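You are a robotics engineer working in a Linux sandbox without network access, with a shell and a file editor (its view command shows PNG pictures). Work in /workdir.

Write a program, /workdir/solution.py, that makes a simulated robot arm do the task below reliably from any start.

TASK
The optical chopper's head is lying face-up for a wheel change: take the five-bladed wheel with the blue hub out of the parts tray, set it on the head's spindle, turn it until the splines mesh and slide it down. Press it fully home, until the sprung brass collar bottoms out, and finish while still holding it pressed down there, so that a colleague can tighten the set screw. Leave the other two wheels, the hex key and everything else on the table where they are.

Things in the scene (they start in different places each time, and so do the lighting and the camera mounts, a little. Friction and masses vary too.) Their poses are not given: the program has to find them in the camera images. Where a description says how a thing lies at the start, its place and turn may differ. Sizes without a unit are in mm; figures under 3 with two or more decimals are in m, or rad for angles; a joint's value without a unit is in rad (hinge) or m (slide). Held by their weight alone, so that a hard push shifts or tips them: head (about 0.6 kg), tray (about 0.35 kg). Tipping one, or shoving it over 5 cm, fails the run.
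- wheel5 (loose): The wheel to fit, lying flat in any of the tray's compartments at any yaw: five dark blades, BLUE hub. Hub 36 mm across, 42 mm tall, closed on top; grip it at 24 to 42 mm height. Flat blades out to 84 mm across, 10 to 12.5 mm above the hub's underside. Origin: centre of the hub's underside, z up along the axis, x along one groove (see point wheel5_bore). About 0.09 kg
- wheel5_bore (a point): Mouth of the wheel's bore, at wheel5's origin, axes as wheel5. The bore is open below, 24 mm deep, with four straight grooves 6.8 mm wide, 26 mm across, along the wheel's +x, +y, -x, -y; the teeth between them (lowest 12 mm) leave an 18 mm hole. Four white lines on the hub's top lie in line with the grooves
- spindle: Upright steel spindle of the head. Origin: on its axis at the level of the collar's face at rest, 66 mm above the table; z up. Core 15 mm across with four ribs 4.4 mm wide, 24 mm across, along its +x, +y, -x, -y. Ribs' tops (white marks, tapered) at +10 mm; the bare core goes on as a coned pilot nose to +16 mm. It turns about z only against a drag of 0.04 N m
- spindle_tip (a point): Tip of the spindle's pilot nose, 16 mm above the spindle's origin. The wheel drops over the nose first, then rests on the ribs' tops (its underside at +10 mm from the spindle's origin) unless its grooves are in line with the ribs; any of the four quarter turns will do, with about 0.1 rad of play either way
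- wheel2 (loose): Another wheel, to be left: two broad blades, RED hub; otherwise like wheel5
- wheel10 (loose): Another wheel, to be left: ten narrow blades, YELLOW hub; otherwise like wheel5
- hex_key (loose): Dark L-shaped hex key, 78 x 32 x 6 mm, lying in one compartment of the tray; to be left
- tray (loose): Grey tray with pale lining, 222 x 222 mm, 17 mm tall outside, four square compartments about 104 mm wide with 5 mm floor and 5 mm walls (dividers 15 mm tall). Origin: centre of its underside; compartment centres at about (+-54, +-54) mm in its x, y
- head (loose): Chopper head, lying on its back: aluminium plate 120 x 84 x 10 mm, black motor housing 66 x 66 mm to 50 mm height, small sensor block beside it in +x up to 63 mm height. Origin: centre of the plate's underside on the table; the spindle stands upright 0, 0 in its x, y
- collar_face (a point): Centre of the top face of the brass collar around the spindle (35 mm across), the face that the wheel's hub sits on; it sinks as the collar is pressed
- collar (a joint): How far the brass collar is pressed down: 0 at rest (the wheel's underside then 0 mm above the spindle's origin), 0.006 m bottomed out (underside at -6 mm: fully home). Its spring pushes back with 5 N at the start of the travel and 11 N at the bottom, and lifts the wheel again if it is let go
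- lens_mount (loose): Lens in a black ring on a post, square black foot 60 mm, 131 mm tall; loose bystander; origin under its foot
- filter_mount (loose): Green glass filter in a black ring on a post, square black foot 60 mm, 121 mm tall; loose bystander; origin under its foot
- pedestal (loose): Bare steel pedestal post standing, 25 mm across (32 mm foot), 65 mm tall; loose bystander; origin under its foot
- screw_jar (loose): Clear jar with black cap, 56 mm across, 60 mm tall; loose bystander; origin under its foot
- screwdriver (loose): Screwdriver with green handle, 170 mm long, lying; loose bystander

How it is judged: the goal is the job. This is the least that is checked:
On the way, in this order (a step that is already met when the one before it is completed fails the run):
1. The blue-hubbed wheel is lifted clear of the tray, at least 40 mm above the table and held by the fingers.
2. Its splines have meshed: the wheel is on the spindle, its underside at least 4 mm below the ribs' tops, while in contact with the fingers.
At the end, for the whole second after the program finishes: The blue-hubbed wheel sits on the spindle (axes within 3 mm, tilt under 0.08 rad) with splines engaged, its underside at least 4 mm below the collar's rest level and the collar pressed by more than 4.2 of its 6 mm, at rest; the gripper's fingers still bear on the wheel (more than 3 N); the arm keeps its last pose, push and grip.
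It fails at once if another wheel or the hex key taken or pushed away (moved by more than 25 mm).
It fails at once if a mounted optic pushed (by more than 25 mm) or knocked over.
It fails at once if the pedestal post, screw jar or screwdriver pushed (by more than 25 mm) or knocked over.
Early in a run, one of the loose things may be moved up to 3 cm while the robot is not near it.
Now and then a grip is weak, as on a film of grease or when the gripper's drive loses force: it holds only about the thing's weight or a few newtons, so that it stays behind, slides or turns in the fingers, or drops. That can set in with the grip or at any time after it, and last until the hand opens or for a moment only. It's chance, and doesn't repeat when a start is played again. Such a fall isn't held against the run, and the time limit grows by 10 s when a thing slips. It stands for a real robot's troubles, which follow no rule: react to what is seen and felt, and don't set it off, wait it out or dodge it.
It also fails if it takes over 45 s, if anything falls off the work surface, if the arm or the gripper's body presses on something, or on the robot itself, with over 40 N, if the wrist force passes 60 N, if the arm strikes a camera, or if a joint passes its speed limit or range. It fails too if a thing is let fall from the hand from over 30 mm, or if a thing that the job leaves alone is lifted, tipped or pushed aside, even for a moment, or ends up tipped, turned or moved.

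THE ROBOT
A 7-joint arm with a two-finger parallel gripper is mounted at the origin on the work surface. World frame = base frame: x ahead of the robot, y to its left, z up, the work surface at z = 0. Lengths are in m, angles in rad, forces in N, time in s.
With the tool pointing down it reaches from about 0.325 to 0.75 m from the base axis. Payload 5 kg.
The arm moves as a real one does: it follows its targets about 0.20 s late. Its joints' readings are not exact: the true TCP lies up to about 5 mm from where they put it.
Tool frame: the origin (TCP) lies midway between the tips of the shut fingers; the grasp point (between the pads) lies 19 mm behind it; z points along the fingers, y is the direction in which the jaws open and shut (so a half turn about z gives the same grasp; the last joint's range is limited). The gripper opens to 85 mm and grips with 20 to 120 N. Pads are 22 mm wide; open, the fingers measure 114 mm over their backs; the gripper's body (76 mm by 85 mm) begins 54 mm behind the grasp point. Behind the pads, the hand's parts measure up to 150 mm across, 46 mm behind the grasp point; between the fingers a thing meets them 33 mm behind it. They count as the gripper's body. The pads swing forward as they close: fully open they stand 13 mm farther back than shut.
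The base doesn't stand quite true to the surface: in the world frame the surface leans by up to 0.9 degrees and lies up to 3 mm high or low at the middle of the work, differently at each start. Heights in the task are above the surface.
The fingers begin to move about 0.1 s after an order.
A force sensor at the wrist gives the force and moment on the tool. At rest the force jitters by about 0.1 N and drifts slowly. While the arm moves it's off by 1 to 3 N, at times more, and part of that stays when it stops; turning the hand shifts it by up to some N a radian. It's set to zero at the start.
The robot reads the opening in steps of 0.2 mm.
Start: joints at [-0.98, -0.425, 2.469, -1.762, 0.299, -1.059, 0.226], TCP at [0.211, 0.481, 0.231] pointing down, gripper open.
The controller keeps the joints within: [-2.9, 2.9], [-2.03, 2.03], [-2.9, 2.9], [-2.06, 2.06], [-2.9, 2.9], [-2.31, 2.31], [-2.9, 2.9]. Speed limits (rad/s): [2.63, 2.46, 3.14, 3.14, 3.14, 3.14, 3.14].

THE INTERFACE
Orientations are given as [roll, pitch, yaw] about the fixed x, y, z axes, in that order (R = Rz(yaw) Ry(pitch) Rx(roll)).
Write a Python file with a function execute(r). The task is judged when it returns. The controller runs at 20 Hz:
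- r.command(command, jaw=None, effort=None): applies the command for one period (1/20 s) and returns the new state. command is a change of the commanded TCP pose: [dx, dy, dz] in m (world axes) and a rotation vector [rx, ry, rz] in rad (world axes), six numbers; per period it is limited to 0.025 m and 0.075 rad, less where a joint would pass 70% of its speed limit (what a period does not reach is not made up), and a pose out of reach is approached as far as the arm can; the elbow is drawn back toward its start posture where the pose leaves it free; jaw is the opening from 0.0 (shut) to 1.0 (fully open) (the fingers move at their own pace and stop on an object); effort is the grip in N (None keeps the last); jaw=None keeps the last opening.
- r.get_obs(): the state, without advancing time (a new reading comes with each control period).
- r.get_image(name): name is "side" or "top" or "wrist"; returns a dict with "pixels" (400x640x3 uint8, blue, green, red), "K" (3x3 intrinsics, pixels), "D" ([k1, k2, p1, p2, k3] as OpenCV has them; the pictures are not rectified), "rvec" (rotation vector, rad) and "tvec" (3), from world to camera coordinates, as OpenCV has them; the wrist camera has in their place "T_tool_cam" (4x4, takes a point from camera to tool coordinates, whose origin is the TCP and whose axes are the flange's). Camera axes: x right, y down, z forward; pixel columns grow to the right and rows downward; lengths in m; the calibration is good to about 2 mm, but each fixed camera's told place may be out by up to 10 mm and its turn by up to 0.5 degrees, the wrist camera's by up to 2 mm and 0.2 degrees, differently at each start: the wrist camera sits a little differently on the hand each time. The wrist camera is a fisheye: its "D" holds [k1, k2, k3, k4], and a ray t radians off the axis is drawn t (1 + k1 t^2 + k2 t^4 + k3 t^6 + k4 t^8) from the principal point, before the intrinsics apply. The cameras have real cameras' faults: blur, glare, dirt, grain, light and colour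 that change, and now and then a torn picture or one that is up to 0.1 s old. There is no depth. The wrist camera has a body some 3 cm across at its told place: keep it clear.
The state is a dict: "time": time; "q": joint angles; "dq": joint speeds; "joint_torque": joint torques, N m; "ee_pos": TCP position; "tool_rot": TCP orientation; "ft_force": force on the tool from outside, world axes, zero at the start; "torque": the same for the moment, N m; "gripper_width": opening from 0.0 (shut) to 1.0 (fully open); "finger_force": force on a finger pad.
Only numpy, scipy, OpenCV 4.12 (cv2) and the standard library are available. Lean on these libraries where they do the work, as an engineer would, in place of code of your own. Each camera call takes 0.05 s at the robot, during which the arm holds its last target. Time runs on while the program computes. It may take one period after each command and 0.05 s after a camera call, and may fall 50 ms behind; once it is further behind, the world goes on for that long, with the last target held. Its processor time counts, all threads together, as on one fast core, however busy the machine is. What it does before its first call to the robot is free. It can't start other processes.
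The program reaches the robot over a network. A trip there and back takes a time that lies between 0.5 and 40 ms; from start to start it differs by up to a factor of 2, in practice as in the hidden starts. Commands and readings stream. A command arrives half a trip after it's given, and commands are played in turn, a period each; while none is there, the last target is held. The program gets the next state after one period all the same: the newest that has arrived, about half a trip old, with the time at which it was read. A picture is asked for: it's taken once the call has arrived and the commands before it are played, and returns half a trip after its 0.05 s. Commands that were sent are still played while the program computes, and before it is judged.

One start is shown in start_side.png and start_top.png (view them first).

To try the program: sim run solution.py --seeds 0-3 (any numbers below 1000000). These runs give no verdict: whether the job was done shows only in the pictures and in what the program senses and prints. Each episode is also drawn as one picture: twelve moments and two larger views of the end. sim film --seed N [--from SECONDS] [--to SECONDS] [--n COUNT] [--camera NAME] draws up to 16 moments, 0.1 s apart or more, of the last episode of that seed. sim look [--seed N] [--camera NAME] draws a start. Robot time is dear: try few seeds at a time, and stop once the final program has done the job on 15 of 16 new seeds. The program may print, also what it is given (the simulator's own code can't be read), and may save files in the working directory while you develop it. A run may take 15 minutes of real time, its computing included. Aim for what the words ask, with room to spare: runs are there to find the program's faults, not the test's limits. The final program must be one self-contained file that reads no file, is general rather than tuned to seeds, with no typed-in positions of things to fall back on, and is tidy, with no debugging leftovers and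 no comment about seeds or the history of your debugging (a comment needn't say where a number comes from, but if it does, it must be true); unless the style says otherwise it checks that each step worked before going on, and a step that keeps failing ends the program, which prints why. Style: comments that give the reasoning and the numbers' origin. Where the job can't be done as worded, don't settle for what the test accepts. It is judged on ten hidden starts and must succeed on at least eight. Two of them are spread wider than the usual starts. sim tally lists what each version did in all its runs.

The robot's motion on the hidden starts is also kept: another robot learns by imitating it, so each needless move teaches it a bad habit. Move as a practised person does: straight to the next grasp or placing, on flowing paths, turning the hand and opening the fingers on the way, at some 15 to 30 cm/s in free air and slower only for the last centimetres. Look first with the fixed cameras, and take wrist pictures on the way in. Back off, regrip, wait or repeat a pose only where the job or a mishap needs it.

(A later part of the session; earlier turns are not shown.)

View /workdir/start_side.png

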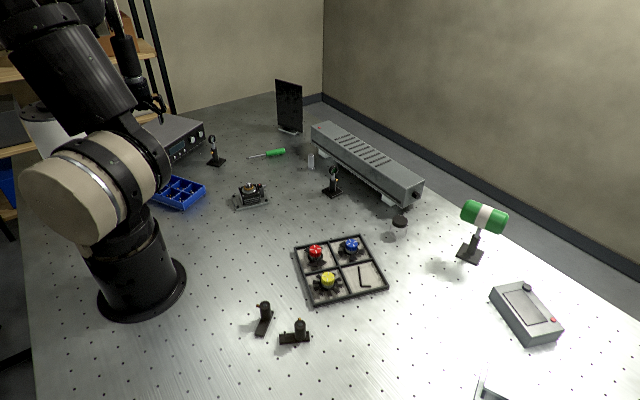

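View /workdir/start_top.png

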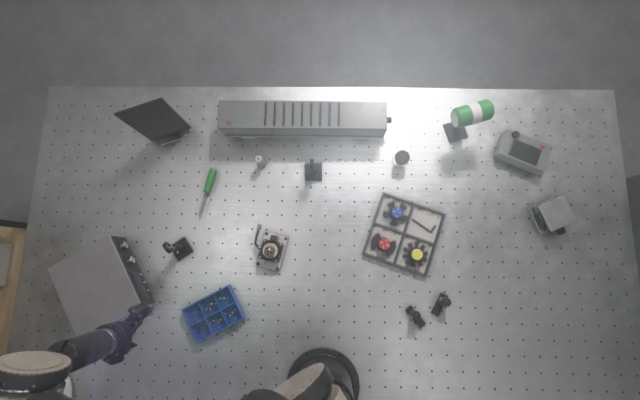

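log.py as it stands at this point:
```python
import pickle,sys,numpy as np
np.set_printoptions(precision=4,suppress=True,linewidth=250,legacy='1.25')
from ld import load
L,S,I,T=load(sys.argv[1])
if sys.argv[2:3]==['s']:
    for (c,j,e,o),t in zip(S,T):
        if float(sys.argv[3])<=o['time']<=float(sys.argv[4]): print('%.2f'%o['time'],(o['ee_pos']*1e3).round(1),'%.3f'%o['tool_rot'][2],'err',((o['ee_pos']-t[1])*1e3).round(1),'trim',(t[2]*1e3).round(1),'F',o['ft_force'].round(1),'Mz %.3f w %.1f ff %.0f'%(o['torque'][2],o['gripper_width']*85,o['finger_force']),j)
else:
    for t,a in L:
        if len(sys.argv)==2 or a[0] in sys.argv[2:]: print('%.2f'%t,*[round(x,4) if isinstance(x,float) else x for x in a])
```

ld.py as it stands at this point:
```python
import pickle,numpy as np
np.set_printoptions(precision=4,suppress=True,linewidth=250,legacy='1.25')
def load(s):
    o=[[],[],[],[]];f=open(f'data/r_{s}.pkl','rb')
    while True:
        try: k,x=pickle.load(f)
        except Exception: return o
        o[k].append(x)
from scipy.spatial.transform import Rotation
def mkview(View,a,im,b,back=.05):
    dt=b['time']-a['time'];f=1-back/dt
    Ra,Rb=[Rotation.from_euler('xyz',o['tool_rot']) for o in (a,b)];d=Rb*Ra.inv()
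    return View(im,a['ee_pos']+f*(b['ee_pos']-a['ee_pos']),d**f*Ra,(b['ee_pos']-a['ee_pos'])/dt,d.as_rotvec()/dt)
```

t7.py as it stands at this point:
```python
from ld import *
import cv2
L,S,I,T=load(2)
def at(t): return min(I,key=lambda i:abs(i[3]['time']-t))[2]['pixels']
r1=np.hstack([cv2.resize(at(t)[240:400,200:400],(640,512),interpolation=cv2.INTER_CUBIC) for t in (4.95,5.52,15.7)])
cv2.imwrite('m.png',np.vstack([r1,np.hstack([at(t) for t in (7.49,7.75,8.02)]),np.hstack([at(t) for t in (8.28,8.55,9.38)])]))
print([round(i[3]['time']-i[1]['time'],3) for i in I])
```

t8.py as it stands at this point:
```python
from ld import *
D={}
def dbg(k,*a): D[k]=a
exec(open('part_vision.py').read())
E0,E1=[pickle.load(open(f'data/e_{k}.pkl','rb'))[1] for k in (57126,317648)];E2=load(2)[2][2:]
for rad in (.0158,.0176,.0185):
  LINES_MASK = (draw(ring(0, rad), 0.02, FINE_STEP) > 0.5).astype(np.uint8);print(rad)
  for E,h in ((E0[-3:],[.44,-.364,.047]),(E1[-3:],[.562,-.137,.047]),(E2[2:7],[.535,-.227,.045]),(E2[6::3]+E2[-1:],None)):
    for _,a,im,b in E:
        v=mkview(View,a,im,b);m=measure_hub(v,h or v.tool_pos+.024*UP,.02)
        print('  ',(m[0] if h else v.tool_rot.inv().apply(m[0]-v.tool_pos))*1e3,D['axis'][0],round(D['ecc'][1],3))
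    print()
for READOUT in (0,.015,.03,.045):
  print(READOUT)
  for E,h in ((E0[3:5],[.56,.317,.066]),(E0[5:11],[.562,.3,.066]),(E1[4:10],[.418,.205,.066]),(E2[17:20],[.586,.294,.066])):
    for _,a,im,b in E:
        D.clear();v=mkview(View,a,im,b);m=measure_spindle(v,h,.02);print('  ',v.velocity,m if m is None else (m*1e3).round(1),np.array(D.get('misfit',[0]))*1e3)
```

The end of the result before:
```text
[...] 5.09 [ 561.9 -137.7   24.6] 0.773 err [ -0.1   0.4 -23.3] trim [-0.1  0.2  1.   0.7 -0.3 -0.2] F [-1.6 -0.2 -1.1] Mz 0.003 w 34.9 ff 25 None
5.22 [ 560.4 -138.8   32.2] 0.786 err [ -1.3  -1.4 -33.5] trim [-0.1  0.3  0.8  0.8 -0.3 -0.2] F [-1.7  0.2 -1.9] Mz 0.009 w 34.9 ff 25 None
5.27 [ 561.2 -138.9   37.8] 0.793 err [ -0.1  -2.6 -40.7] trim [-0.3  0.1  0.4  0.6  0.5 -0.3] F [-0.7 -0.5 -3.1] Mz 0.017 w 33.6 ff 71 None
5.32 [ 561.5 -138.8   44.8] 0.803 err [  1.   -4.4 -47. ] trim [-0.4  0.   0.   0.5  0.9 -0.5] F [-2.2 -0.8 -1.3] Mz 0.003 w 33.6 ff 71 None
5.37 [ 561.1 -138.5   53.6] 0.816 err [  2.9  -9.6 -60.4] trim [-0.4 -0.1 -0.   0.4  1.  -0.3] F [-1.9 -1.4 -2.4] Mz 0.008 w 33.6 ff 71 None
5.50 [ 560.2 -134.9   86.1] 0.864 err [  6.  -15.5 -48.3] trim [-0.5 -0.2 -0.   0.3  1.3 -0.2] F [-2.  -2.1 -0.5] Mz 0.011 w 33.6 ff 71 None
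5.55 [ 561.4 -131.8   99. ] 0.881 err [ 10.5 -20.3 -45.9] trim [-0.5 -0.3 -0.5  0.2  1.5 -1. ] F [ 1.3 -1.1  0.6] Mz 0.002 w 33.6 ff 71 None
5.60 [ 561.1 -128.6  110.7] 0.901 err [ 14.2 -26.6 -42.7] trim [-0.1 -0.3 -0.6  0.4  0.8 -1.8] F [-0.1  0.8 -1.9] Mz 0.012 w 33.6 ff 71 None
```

```bash
cd /workdir; python3 log.py 1 s 7.5 8.6; python3 log.py 2 s 4.5 5.5;  python3 log.py 2 HAND screws ribs MISHAP TWIST FEEL| cut -c1-150; cat > t7.py <<'E'
from ld import *
def dbg(*a):print(a)
exec(open('part_vision.py').read())
L,S,I,T=load(1)
print([ (round(s[3]['time'],1),s[3]['tool_rot']) for s in S[110:150:8]])
out=[]
for t in (4.37,4.89,5.45,7.43,9.3):
    im=min(I,key=lambda i:abs(i[3]['time']-t))[2]
    v=View(im,np.zeros(3),Rotation.from_euler('x',np.pi),np.zeros(3),np.zeros(3));p=Patch(v,[-.001,.002,.0215],.02,FINE_STEP)
    a=p.bgr*255/p.bgr.max();b=np.repeat(even_lines(p.bgr[...,2])[...,None],3,2)*220;print(p.bgr.max())
    out.append(cv2.resize(np.vstack([a,b]).clip(0,255).astype('u1'),None,fx=3.5,fy=3.5))
cv2.imwrite('m.png',np.hstack(out))
E
python3 t7.py
```

View /workdir/m.png

```text
7.53 [424.2 202.  137.2] 1.993 err [ 4.2 -1.6 14.2] trim [13.4  2.   5.3 -0.1 13.1 -5.3] F [ 1.4  3.1 -1.4] Mz -0.050 w 33.6 ff 71 None
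7.58 [423.7 203.4 133.4] 1.996 err [ 3.5  0.  13.6] trim [13.7  2.1  5.2 -1.  14.  -4.8] F [ 1.4  3.9 -0.9] Mz -0.038 w 33.6 ff 71 None
7.63 [423.5 204.4 129.9] 1.997 err [ 3.1  1.2 14.4] trim [14.1  2.3  5.  -1.9 14.7 -4.1] F [ 1.7  3.5 -1.1] Mz -0.049 w 33.6 ff 71 None
7.77 [423.1 205.3 121.6] 1.995 err [2.6 2.3 9.3] trim [14.4  2.5  4.8 -2.7 15.2 -3.3] F [2.1 2.9 0.1] Mz -0.044 w 33.6 ff 71 None
7.82 [423.2 205.3 119.2] 1.995 err [2.6 2.3 8.4] trim [14.7  2.7  5.  -3.1 15.7 -2.7] F [1.1 3.7 0.3] Mz -0.037 w 33.6 ff 71 None
7.87 [423.3 205.4 117.3] 1.994 err [2.7 2.5 7.3] trim [15.   2.9  5.1 -3.5 16.3 -2.3] F [ 1.5  3.6 -1.3] Mz -0.044 w 33.6 ff 71 None
7.92 [423.5 205.7 115.5] 1.994 err [3.  2.8 6.5] trim [15.3  3.2  5.1 -3.9 16.8 -1.8] F [ 1.2  3.1 -0.6] Mz -0.027 w 33.6 ff 71 None
8.05 [424.2 205.5 111.9] 1.992 err [3.4 2.9 3. ] trim [15.6  3.4  5.2 -4.1 17.3 -1.5] F [ 1.5  4.1 -1.3] Mz -0.044 w 33.6 ff 71 None
8.10 [424.3 205.3 111. ] 1.991 err [3.5 2.7 2. ] trim [16.   3.7  5.4 -4.2 17.9 -1.3] F [ 1.6  3.7 -0.6] Mz -0.046 w 33.6 ff 71 None
8.22 [424.6 205.1 109.9] 1.991 err [3.5 2.5 0.9] trim [16.4  4.   5.5 -4.4 18.5 -1.2] F [ 1.9  3.7 -0.8] Mz -0.047 w 33.6 ff 71 None
8.28 [424.7 205.1 109.8] 1.991 err [3.6 2.5 0.9] trim [16.9  4.2  5.6 -4.7 19.1 -1. ] F [ 1.7  3.7 -0.8] Mz -0.048 w 33.6 ff 71 None
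8.32 [424.8 205.2 109.8] 1.991 err [3.7 2.6 0.9] trim [17.3  4.5  5.6 -4.8 19.7 -0.9] F [ 1.9  3.7 -0.7] Mz -0.045 w 33.6 ff 71 None
8.45 [425.  205.3 109.8] 1.991 err [3.9 2.6 0.7] trim [17.7  4.8  5.7 -4.9 20.2 -0.8] F [ 2.1  3.7 -0.9] Mz -0.037 w 33.6 ff 71 None
8.50 [425.  205.2 109.7] 1.991 err [3.9 2.5 0.6] trim [18.1  5.1  5.8 -4.9 20.7 -0.7] F [ 2.1  3.6 -0.7] Mz -0.040 w 33.6 ff 71 None
8.55 [425.  205.1 109.7] 1.991 err [3.9 2.5 0.6] trim [18.5  5.3  5.9 -5.  21.2 -0.6] F [ 1.8  3.8 -0.6] Mz -0.033 w 33.6 ff 71 None
4.51 [ 535.6 -225.5   31.3] 0.647 err [0.4 1.3 8.9] trim [ 0.1 -0.   0.7  0.5 -0.6 -0.6] F [-2.  -0.1  0.9] Mz -0.020 w 63.8 ff 0 0.75
4.56 [ 535.2 -225.8   28.5] 0.646 err [0.  1.1 7.2] trim [ 0.   0.   0.7  0.5 -0.4 -0.5] F [-0.  -0.5 -0.2] Mz -0.006 w 63.8 ff 0 0.75
4.61 [ 535.2 -226.2   26.2] 0.646 err [-0.   0.8  5.9] trim [-0.   0.   0.6  0.5 -0.2 -0.4] F [-0.2 -1.7  0.5] Mz -0.017 w 63.8 ff 0 0.75
4.72 [ 535.2 -226.5   22.6] 0.646 err [0.1 0.7 2.2] trim [-0.1  0.1  0.5  0.5 -0.1 -0.4] F [ 0.1 -1.   0.2] Mz -0.010 w 63.8 ff 0 None
4.78 [ 535.2 -226.6   21.7] 0.645 err [0.1 0.6 1.4] trim [-0.   0.1  0.5  0.5 -0.  -0.3] F [ 0.4 -0.8 -0.4] Mz 0.002 w 63.8 ff 0 0.0
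4.83 [ 535.2 -226.7   21.2] 0.645 err [0.1 0.5 0.8] trim [-0.   0.1  0.5  0.5 -0.  -0.3] F [-0.1 -0.5 -0.3] Mz -0.013 w 63.8 ff 0 0.0
4.88 [ 535.3 -226.8   20.9] 0.645 err [0.2 0.4 0.6] trim [-0.   0.1  0.5  0.5 -0.  -0.3] F [ 0.1 -1.  -0.2] Mz -0.008 w 60.3 ff 0 0.0
4.92 [ 535.4 -226.9   20.9] 0.645 err [0.3 0.3 0.5] trim [-0.   0.1  0.5  0.5 -0.  -0.3] F [-0.4 -1.  -0.1] Mz -0.009 w 53.1 ff 0 0.0
4.97 [ 535.5 -226.9   20.8] 0.645 err [0.4 0.3 0.5] trim [-0.   0.1  0.5  0.5 -0.  -0.3] F [-0.4 -1.  -0.2] Mz -0.011 w 45.7 ff 0 0.0
5.03 [ 535.6 -226.9   20.8] 0.645 err [0.5 0.3 0.5] trim [-0.   0.1  0.5  0.5 -0.  -0.3] F [-0.1 -0.9 -0.2] Mz 0.001 w 38.2 ff 0 0.0
5.08 [ 535.6 -226.9   20.8] 0.645 err [0.5 0.3 0.5] trim [-0.   0.1  0.5  0.5 -0.  -0.3] F [-1.8  0.9 18.6] Mz -0.009 w 34.9 ff 26 0.0
5.12 [ 535.6 -226.9   20.8] 0.645 err [0.5 0.3 0.5] trim [-0.   0.1  0.5  0.5 -0.  -0.3] F [-1.7  0.9 18.2] Mz -0.007 w 34.9 ff 26 0.0
5.24 [ 535.6 -226.9   20.8] 0.645 err [ 0.5  0.3 -1.5] trim [-0.   0.1  0.5  0.5 -0.  -0.3] F [-1.8  1.1 18. ] Mz -0.018 w 34.9 ff 26 None
5.29 [ 535.6 -226.9   20.8] 0.645 err [ 0.5  0.3 -5. ] trim [ 0.   0.1  0.6  0.6 -0.2 -0.2] F [-1.8  1.2 18.2] Mz -0.012 w 34.9 ff 26 None
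5.34 [ 535.6 -226.9   20.9] 0.645 err [  0.5   0.3 -10.1] trim [ 0.1  0.2  0.7  0.6 -0.4 -0.2] F [-1.8 -0.  10.7] Mz -0.006 w 34.9 ff 25 None
5.39 [ 535.3 -226.8   21.4] 0.645 err [  0.2   0.4 -22.5] trim [ 0.1  0.2  0.7  0.7 -0.6 -0.1] F [-0.4 -0.1 -1.3] Mz -0.010 w 34.9 ff 25 None
5.19 HAND (array([-1.3   ,  0.314 , 21.3961]), array([0., 0., 1.]), 0.48745211690369894)
5.46 HAND (array([-1.2734,  0.3118, 21.3128]), array([0., 0., 1.]), 0.4872412757112934)
5.72 HAND (array([-1.2233,  0.3108, 21.1209]), array([0., 0., 1.]), 0.4870292375253673)
7.49 HAND (array([-0.9352,  0.2417, 21.5336]), array([0., 0., 1.]), 0.4856295451906174)
7.49 screws [0.53, 0.72, 0.95, 0.35]
7.76 HAND (array([-0.9966,  0.254 , 21.416 ]), array([0., 0., 1.]), 0.48526863463191905)
7.76 screws [0.86, 0.88, 0.95, 0.9] 0.0001 [586.0596 294.0198  67.3917] 1.0335 [ 0.0562 -0.0559  0.0989]
7.76 ribs 0.3256 58
8.03 HAND (array([-1.0964,  0.2594, 21.2697]), array([0., 0., 1.]), 0.4857351478842902)
8.03 screws [0.8, 0.8, 0.19, 0.93] 0.0001 [586.1264 294.075   67.4307] 1.0338 [ 0.0207 -0.022   0.0888]
8.03 ribs 0.8046 58
8.28 HAND (array([-0.9589,  0.2112, 21.5057]), array([0., 0., 1.]), 0.48665605427537995)
8.28 screws [0.74, 0.52, 0.9, 0.92] 0.0 [585.985  293.8506  68.7534] 1.0333 [ 0.0046 -0.0055  0.0711]
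8.55 HAND (array([-1.1604,  0.2343, 21.2267]), array([0., 0., 1.]), 0.4869201921059694)
8.55 screws [0.7, 0.21, 0.39, 0.9]
8.80 FEEL [-0.0865  0.3206 22.1855] 1.0839 [-0.1805 -0.3448  0.8259] 71.3344
8.85 FEEL [-0.0702  0.242  21.6564] 1.4549 [-0.4612 -0.0168  0.7376] 71.3344
8.90 FEEL [-0.0881  0.2478 21.1015] 1.8001 [0.1169 0.3387 0.44  ] 71.3344
8.95 FEEL [-0.104   0.3308 20.5281] 2.1268 [-0.3716  0.0931 -0.1066] 71.334
9.00 FEEL [-0.1082  0.4389 19.9164] 2.4154 [-0.5095  0.1847  0.3479] 71.3344
9.05 FEEL [-0.1027  0.4768 19.2495] 2.6487 [-0.0403 -0.2504  0.3447] 71.3343
9.10 FEEL [-0.0522  0.4992 18.5603] 2.8598 [-0.1602  0.1366  0.2179] 71.3346
9.15 FEEL [-0.0397  0.435  17.7204] 2.9198 [ 0.3557 -0.6375 -0.2662] 71.3345
9.20 FEEL [ 0.0114  0.3444 16.8044] 2.8673 [ 0.2811  0.1479 -0.7368] 71.3343
9.25 FEEL [-0.0216  0.2112 15.7599] 2.5276 [ 0.2468  0.2703 -0.311 ] 71.3344
9.30 FEEL [-0.0613  0.1186 14.7064] 2.0497 [ 0.2981 -0.2946 -0.1555] 71.3348
9.35 FEEL [-0.1266 -0.0205 13.6668] 1.4801 [0.4737 0.3011 0.5672] 71.3344
9.40 FEEL [-0.1967 -0.0967 12.7051] 0.9024 [-0.1361  0.3494  0.3406] 71.3343
9.45 FEEL [-0.2155 -0.1822 11.925 ] 0.472 [-0.0119  0.0053  0.2057] 71.3346
9.50 FEEL [-0.2372 -0.1817 11.313 ] 0.21 [-0.2338 -0.4467 -0.1386] 71.3348
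9.55 FEEL [-0.2127 -0.1756 10.8511] 0.0981 [-0.1715 -0.2387 -0.0739] 71.335
9.60 FEEL [-0.1938 -0.1364 10.4754] 0.0726 [-0.2999 -0.6264  0.0188] 71.3349
9.65 FEEL [-0.1449 -0.0953 10.1308] 0.0782 [-0.0964 -0.5106  0.5385] 71.3343
9.70 FEEL [-0.1622 -0.0872  9.7878] 0.0851 [-0.1316 -0.4194  0.489 ] 71.3346
9.75 FEEL [-0.1484 -0.0648  9.4562] 0.1037 [-0.2191 -0.3562  0.6574] 71.3378
9.80 FEEL [-0.1283 -0.0332  9.1502] 0.1478 [-0.4179 -0.4249  1.727 ] 71.3784
9.85 FEEL [-0.0689 -0.025   8.8799] 0.2276 [-0.6176 -0.2553  2.8826] 71.5075
9.90 FEEL [-0.0905 -0.0425  8.563 ] 0.2607 [-0.6749 -0.7402  0.0326] 71.4946
9.95 FEEL [-0.1348 -0.0491  8.203 ] 0.2506 [-0.7868 -0.9069 -0.0358] 71.4952
10.00 FEEL [-0.1345 -0.0426  7.8442] 0.2506 [-0.9983 -0.9343  0.4965] 71.4944
10.05 FEEL [-0.1312 -0.0581  7.4859] 0.3168 [-0.6201 -0.7991  0.5716] 71.4946
10.10 FEEL [-0.1274 -0.0473  7.0987] 0.4318 [-0.4457 -0.9726 -0.1968] 71.4949
10.15 FEEL [-0.1118 -0.0556  6.6889] 0.6165 [-0.6485 -0.9419 -0.2558] 71.4946
10.20 FEEL [-0.1407 -0.0229  6.2445] 0.8754 [-0.7949 -1.2551  0.0022] 71.4951
10.25 FEEL [-0.1102 -0.0108  5.8098] 1.2732 [-0.5848 -1.5396  0.0663] 71.4955
10.30 FEEL [-0.1172 -0.018   5.2645] 1.6278 [-0.2376 -1.1656 -0.2785] 71.495
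10.35 FEEL [-0.1086  0.0157  4.6449] 1.9083 [-0.5624 -0.8991 -0.1068] 71.4948
10.40 FEEL [-0.1027  0.0506  3.9475] 2.1109 [-0.9347 -0.8765  0.0117] 71.4942
10.45 FEEL [-0.1071  0.0154  3.1486] 2.212 [-0.5507 -0.8309  0.0443] 71.4949
10.50 FEEL [-0.1131  0.0036  2.2976] 2.261 [-0.7854 -0.7136  0.1795] 71.4964
10.55 FEEL [-0.1179  0.0035  1.4001] 2.2634 [-0.3057 -0.421  -0.1937] 71.4961
10.60 FEEL [-0.1371 -0.0013  0.4806] 2.2438 [-0.4189 -0.4747 -0.0735] 71.496
10.65 FEEL [-0.1466 -0.0145 -0.4647] 2.0439 [-0.3534 -0.4893  3.9155] 71.8463
10.70 FEEL [-0.1035 -0.0049 -1.2786] 1.9187 [-0.5937  0.5165  5.6551] 71.9358
10.75 FEEL [-0.0574  0.0122 -2.0571] 1.6894 [-0.9927 -0.3072  6.3138] 72.0216
10.80 FEEL [-0.0345 -0.0389 -2.7972] 1.3873 [-1.7238 -0.6786  7.5873] 72.1029
10.85 FEEL [-0.0327 -0.035  -3.5044] 1.0294 [-1.886  -1.0806  8.1007] 72.1668
10.90 FEEL [-0.0218 -0.0081 -4.1068] 0.7055 [-1.8532 -0.8584  9.0255] 72.2324
10.95 FEEL [-0.0093  0.0109 -4.645 ] 0.3894 [-1.8217 -1.0175  9.1274] 72.2887
11.00 FEEL [-0.0106  0.0071 -5.092 ] 0.1195 [-2.0117 -0.9192  9.4651] 72.3359
11.05 FEEL [-0.0077 -0.0112 -5.4681] -0.1153 [-2.1982 -0.7845 10.1706] 72.3749
11.10 FEEL [-0.0141  0.0005 -5.7672] -0.3017 [-2.5509 -0.8459 10.3016] 72.4032
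11.15 FEEL [ 0.0123  0.0009 -5.9826] -0.4271 [-2.435  -0.7678 10.4036] 72.4243
11.20 FEEL [ 0.0148  0.0428 -6.1575] -0.5119 [-2.4121 -0.7809 11.0404] 72.44
11.25 FEEL [ 0.0144  0.0124 -6.3105] -0.575 [-2.8279 -0.9175 10.8686] 72.454
11.30 FEEL [ 0.0195  0.0363 -6.4476] -0.622 [-2.7642 -0.8628 11.3473] 72.4685
11.35 FEEL [ 0.0448  0.0267 -6.5283] -0.6127 [-3.7243 -0.8299 17.5618] 73.1251
11.40 FEEL [ 0.0797  0.0096 -6.588 ] -0.6339 [-4.5909 -0.1817 22.9255] 73.6763
11.45 FEEL [ 0.0798 -0.0023 -6.6427] -0.7713 [-5.6673  0.1574 27.4842] 74.1637
11.50 FEEL [ 0.1453  0.0041 -6.664 ] -0.8665 [-6.4646  0.4504 31.7436] 74.6082
11.55 FEEL [ 0.1382  0.0219 -6.7025] -0.9777 [-6.672   0.6932 33.5726] 74.7774
11.60 FEEL [ 0.129  -0.0015 -6.6986] -1.0114 [-6.6655  0.2468 32.0219] 74.6584
11.65 FEEL [ 0.1366 -0.0101 -6.6648] -0.9634 [-6.3216 -0.3435 29.7257] 74.4635
11.70 FEEL [ 0.1217 -0.0144 -6.6559] -0.9274 [-6.0092 -0.44   28.1926] 74.3538
11.75 FEEL [ 0.0983  0.0319 -6.6518] -0.9064 [-5.8797 -0.4843 27.9426] 74.3301
11.80 FEEL [ 0.112  -0.0022 -6.6678] -0.9247 [-6.1745 -0.2133 28.2612] 74.3349
11.85 FEEL [ 0.1268  0.0206 -6.6417] -0.9095 [-6.0693 -0.3151 28.7526] 74.3408
11.90 FEEL [ 0.1214  0.0274 -6.6537] -0.9354 [-6.2031 -0.3893 28.7755] 74.3417
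11.95 FEEL [ 0.1182  0.0581 -6.6449] -0.9335 [-6.1591 -0.4945 28.7111] 74.3385
12.00 FEEL [ 0.1239 -0.0027 -6.6576] -0.9519 [-6.0504 -0.5437 28.2655] 74.3336
12.05 FEEL [ 0.1145  0.0046 -6.6564] -0.9502 [-6.0507 -0.6971 27.992 ] 74.3308
12.10 FEEL [ 0.1145  0.0098 -6.6564] -0.9521 [-6.0164 -0.6907 27.8052] 74.3208
12.15 FEEL [ 0.1102  0.0215 -6.6496] -0.9484 [-6.1012 -0.6397 27.8446] 74.3115
12.20 FEEL [ 0.1148 -0.0064 -6.6677] -0.973 [-6.2312 -0.7287 27.6151] 74.3055
12.25 FEEL [ 0.1453  0.0169 -6.6205] -0.928 [-6.0765 -0.7944 27.4799] 74.2965
12.30 FEEL [ 0.1328 -0.0005 -6.6372] -0.9483 [-6.1866 -0.7979 27.4132] 74.2866
12.35 FEEL [ 0.1282  0.0271 -6.6414] -0.957 [-6.0314 -1.0013 27.1416] 74.2748
12.40 FEEL [ 0.1381  0.0104 -6.6376] -0.9546 [-6.1428 -1.0234 27.1169] 74.2667
12.45 FEEL [ 0.13    0.016  -6.6369] -0.9589 [-6.1624 -1.0532 26.8355] 74.2548
12.50 FEEL [ 0.1256  0.014  -6.6467] -0.9696 [-6.2102 -1.219  26.7431] 74.2482
12.55 FEEL [ 0.1391  0.0408 -6.63  ] -0.9565 [-5.0576 -1.34   26.4156] 74.2308
12.60 FEEL [ 0.2118  0.0396 -6.6348] -0.961 [-5.3883 -1.1666 25.6337] 74.1808
12.65 FEEL [ 0.2677  0.0386 -6.6015] -0.9201 [-5.3606 -1.0168 25.7455] 74.1754
12.70 FEEL [ 0.2543  0.0186 -6.6221] -0.9467 [-5.2591 -1.1324 26.0823] 74.1773
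12.75 FEEL [ 0.2608  0.0149 -6.61  ] -0.9442 [-5.3098 -0.9986 25.9097] 74.1766
12.80 FEEL [ 0.2418  0.0324 -6.6314] -0.9675 [-5.2488 -0.9952 25.7171] 74.1737
12.85 FEEL [ 0.2426  0.0481 -6.6245] -0.962 [-5.4341 -1.1464 25.6619] 74.1706
12.90 FEEL [ 0.2517  0.0245 -6.6229] -0.9638 [-5.374  -1.1618 25.4611] 74.1595
12.95 FEEL [ 0.2368  0.0365 -6.623 ] -0.965 [-5.3121 -1.3687 25.41  ] 74.1542
13.00 FEEL [ 0.2641  0.0556 -6.5932] -0.9384 [-5.2729 -1.3787 25.2938] 74.1493
13.05 FEEL [ 0.2337  0.0164 -6.6366] -0.9841 [-5.3415 -1.2404 25.1283] 74.1418
13.10 FEEL [ 0.2456  0.0425 -6.6243] -0.9732 [-5.3768 -1.247  25.3033] 74.1389
13.15 FEEL [ 0.2228  0.0211 -6.6421] -0.9977 [-5.2938 -1.033  25.8033] 74.1484
13.20 FEEL [ 0.228   0.0301 -6.6299] -0.9973 [-5.334  -1.0556 25.349 ] 74.1431
13.25 FEEL [ 0.2277  0.0586 -6.6184] -0.983 [-5.4111 -1.0383 25.3724] 74.1318
13.30 FEEL [ 0.2295  0.0374 -6.6212] -0.9901 [-5.3356 -1.1005 25.1455] 74.1262
13.35 FEEL [ 0.2336  0.0403 -6.6192] -0.9886 [-5.3197 -1.1914 24.9065] 74.1219
13.40 FEEL [ 0.2163  0.008  -6.6268] -0.9963 [-5.2173 -1.1905 25.1384] 74.1183
13.45 FEEL [ 0.22    0.0286 -6.6216] -0.9985 [-5.3509 -1.1694 24.981 ] 74.1157
13.50 FEEL [ 0.2399  0.0068 -6.615 ] -0.9932 [-5.1803 -1.1303 24.9789] 74.1145
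13.55 FEEL [ 0.2131  0.0331 -6.6174] -0.9993 [-5.2002 -1.1436 24.7606] 74.1095
13.60 FEEL [ 0.2247  0.0033 -6.6298] -1.012 [-5.273  -1.1821 24.8696] 74.1053
13.65 FEEL [ 0.2168  0.0169 -6.6398] -1.0273 [-5.1766 -1.0673 24.7777] 74.0988
13.70 FEEL [ 0.2423  0.0351 -6.5939] -0.9836 [-5.1856 -1.1639 24.6722] 74.097
13.75 FEEL [ 0.2328  0.0206 -6.6109] -1.0025 [-5.168  -0.9971 24.7717] 74.0912
13.80 FEEL [ 0.2111  0.0069 -6.6317] -1.0284 [-5.1535 -1.1159 24.5631] 74.0847
13.85 FEEL [ 0.233   0.0184 -6.6163] -1.0133 [-5.1972 -1.196  24.6379] 74.0794
13.90 FEEL [ 0.2231  0.0152 -6.6244] -1.026 [-4.9623 -1.0492 24.4433] 74.0733
13.95 FEEL [ 0.2176  0.0123 -6.6175] -1.0196 [-5.0916 -1.0748 24.3546] 74.0666
14.00 FEEL [ 0.2177  0.0473 -6.6042] -1.0082 [-5.0167 -1.1915 24.3003] 74.0622
14.05 FEEL [ 0.2259  0.0132 -6.6193] -1.0256 [-4.8677 -1.0436 24.4348] 74.057
14.10 FEEL [ 0.182   0.0107 -6.6412] -1.053 [-4.9252 -1.1183 24.3652] 74.0539
14.15 FEEL [ 0.2007  0.01   -6.6288] -1.0428 [-5.0097 -1.0505 24.2116] 74.0503
14.20 FEEL [ 0.2373  0.0205 -6.5987] -1.0134 [-5.0114 -1.1188 24.1971] 74.0438
14.25 FEEL [ 0.2268  0.0096 -6.6058] -1.0235 [-4.8668 -1.0374 24.1254] 74.0365
14.30 FEEL [ 0.2261  0.0156 -6.6136] -1.0334 [-4.8303 -1.0222 24.1704] 74.033
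14.35 FEEL [ 0.2017  0.0249 -6.6142] -1.0377 [-5.0082 -1.0529 24.0981] 74.0278
14.42 HAND (array([-0.9932,  0.196 , 21.5778]), array([0., 0., 1.]), 0.48694518710285584)
[(6.5, array([ 3.1222, -0.0581,  1.566 ])), (7.0, array([ 3.1145, -0.0718,  1.862 ])), (7.6, array([-3.1399, -0.0088,  1.9956])), (8.2, array([-3.1357, -0.0004,  1.9909])), (8.8, array([-3.1361, -0.0007,  1.9904]))]
69.0
61.0
56.0
161.0
161.0
```

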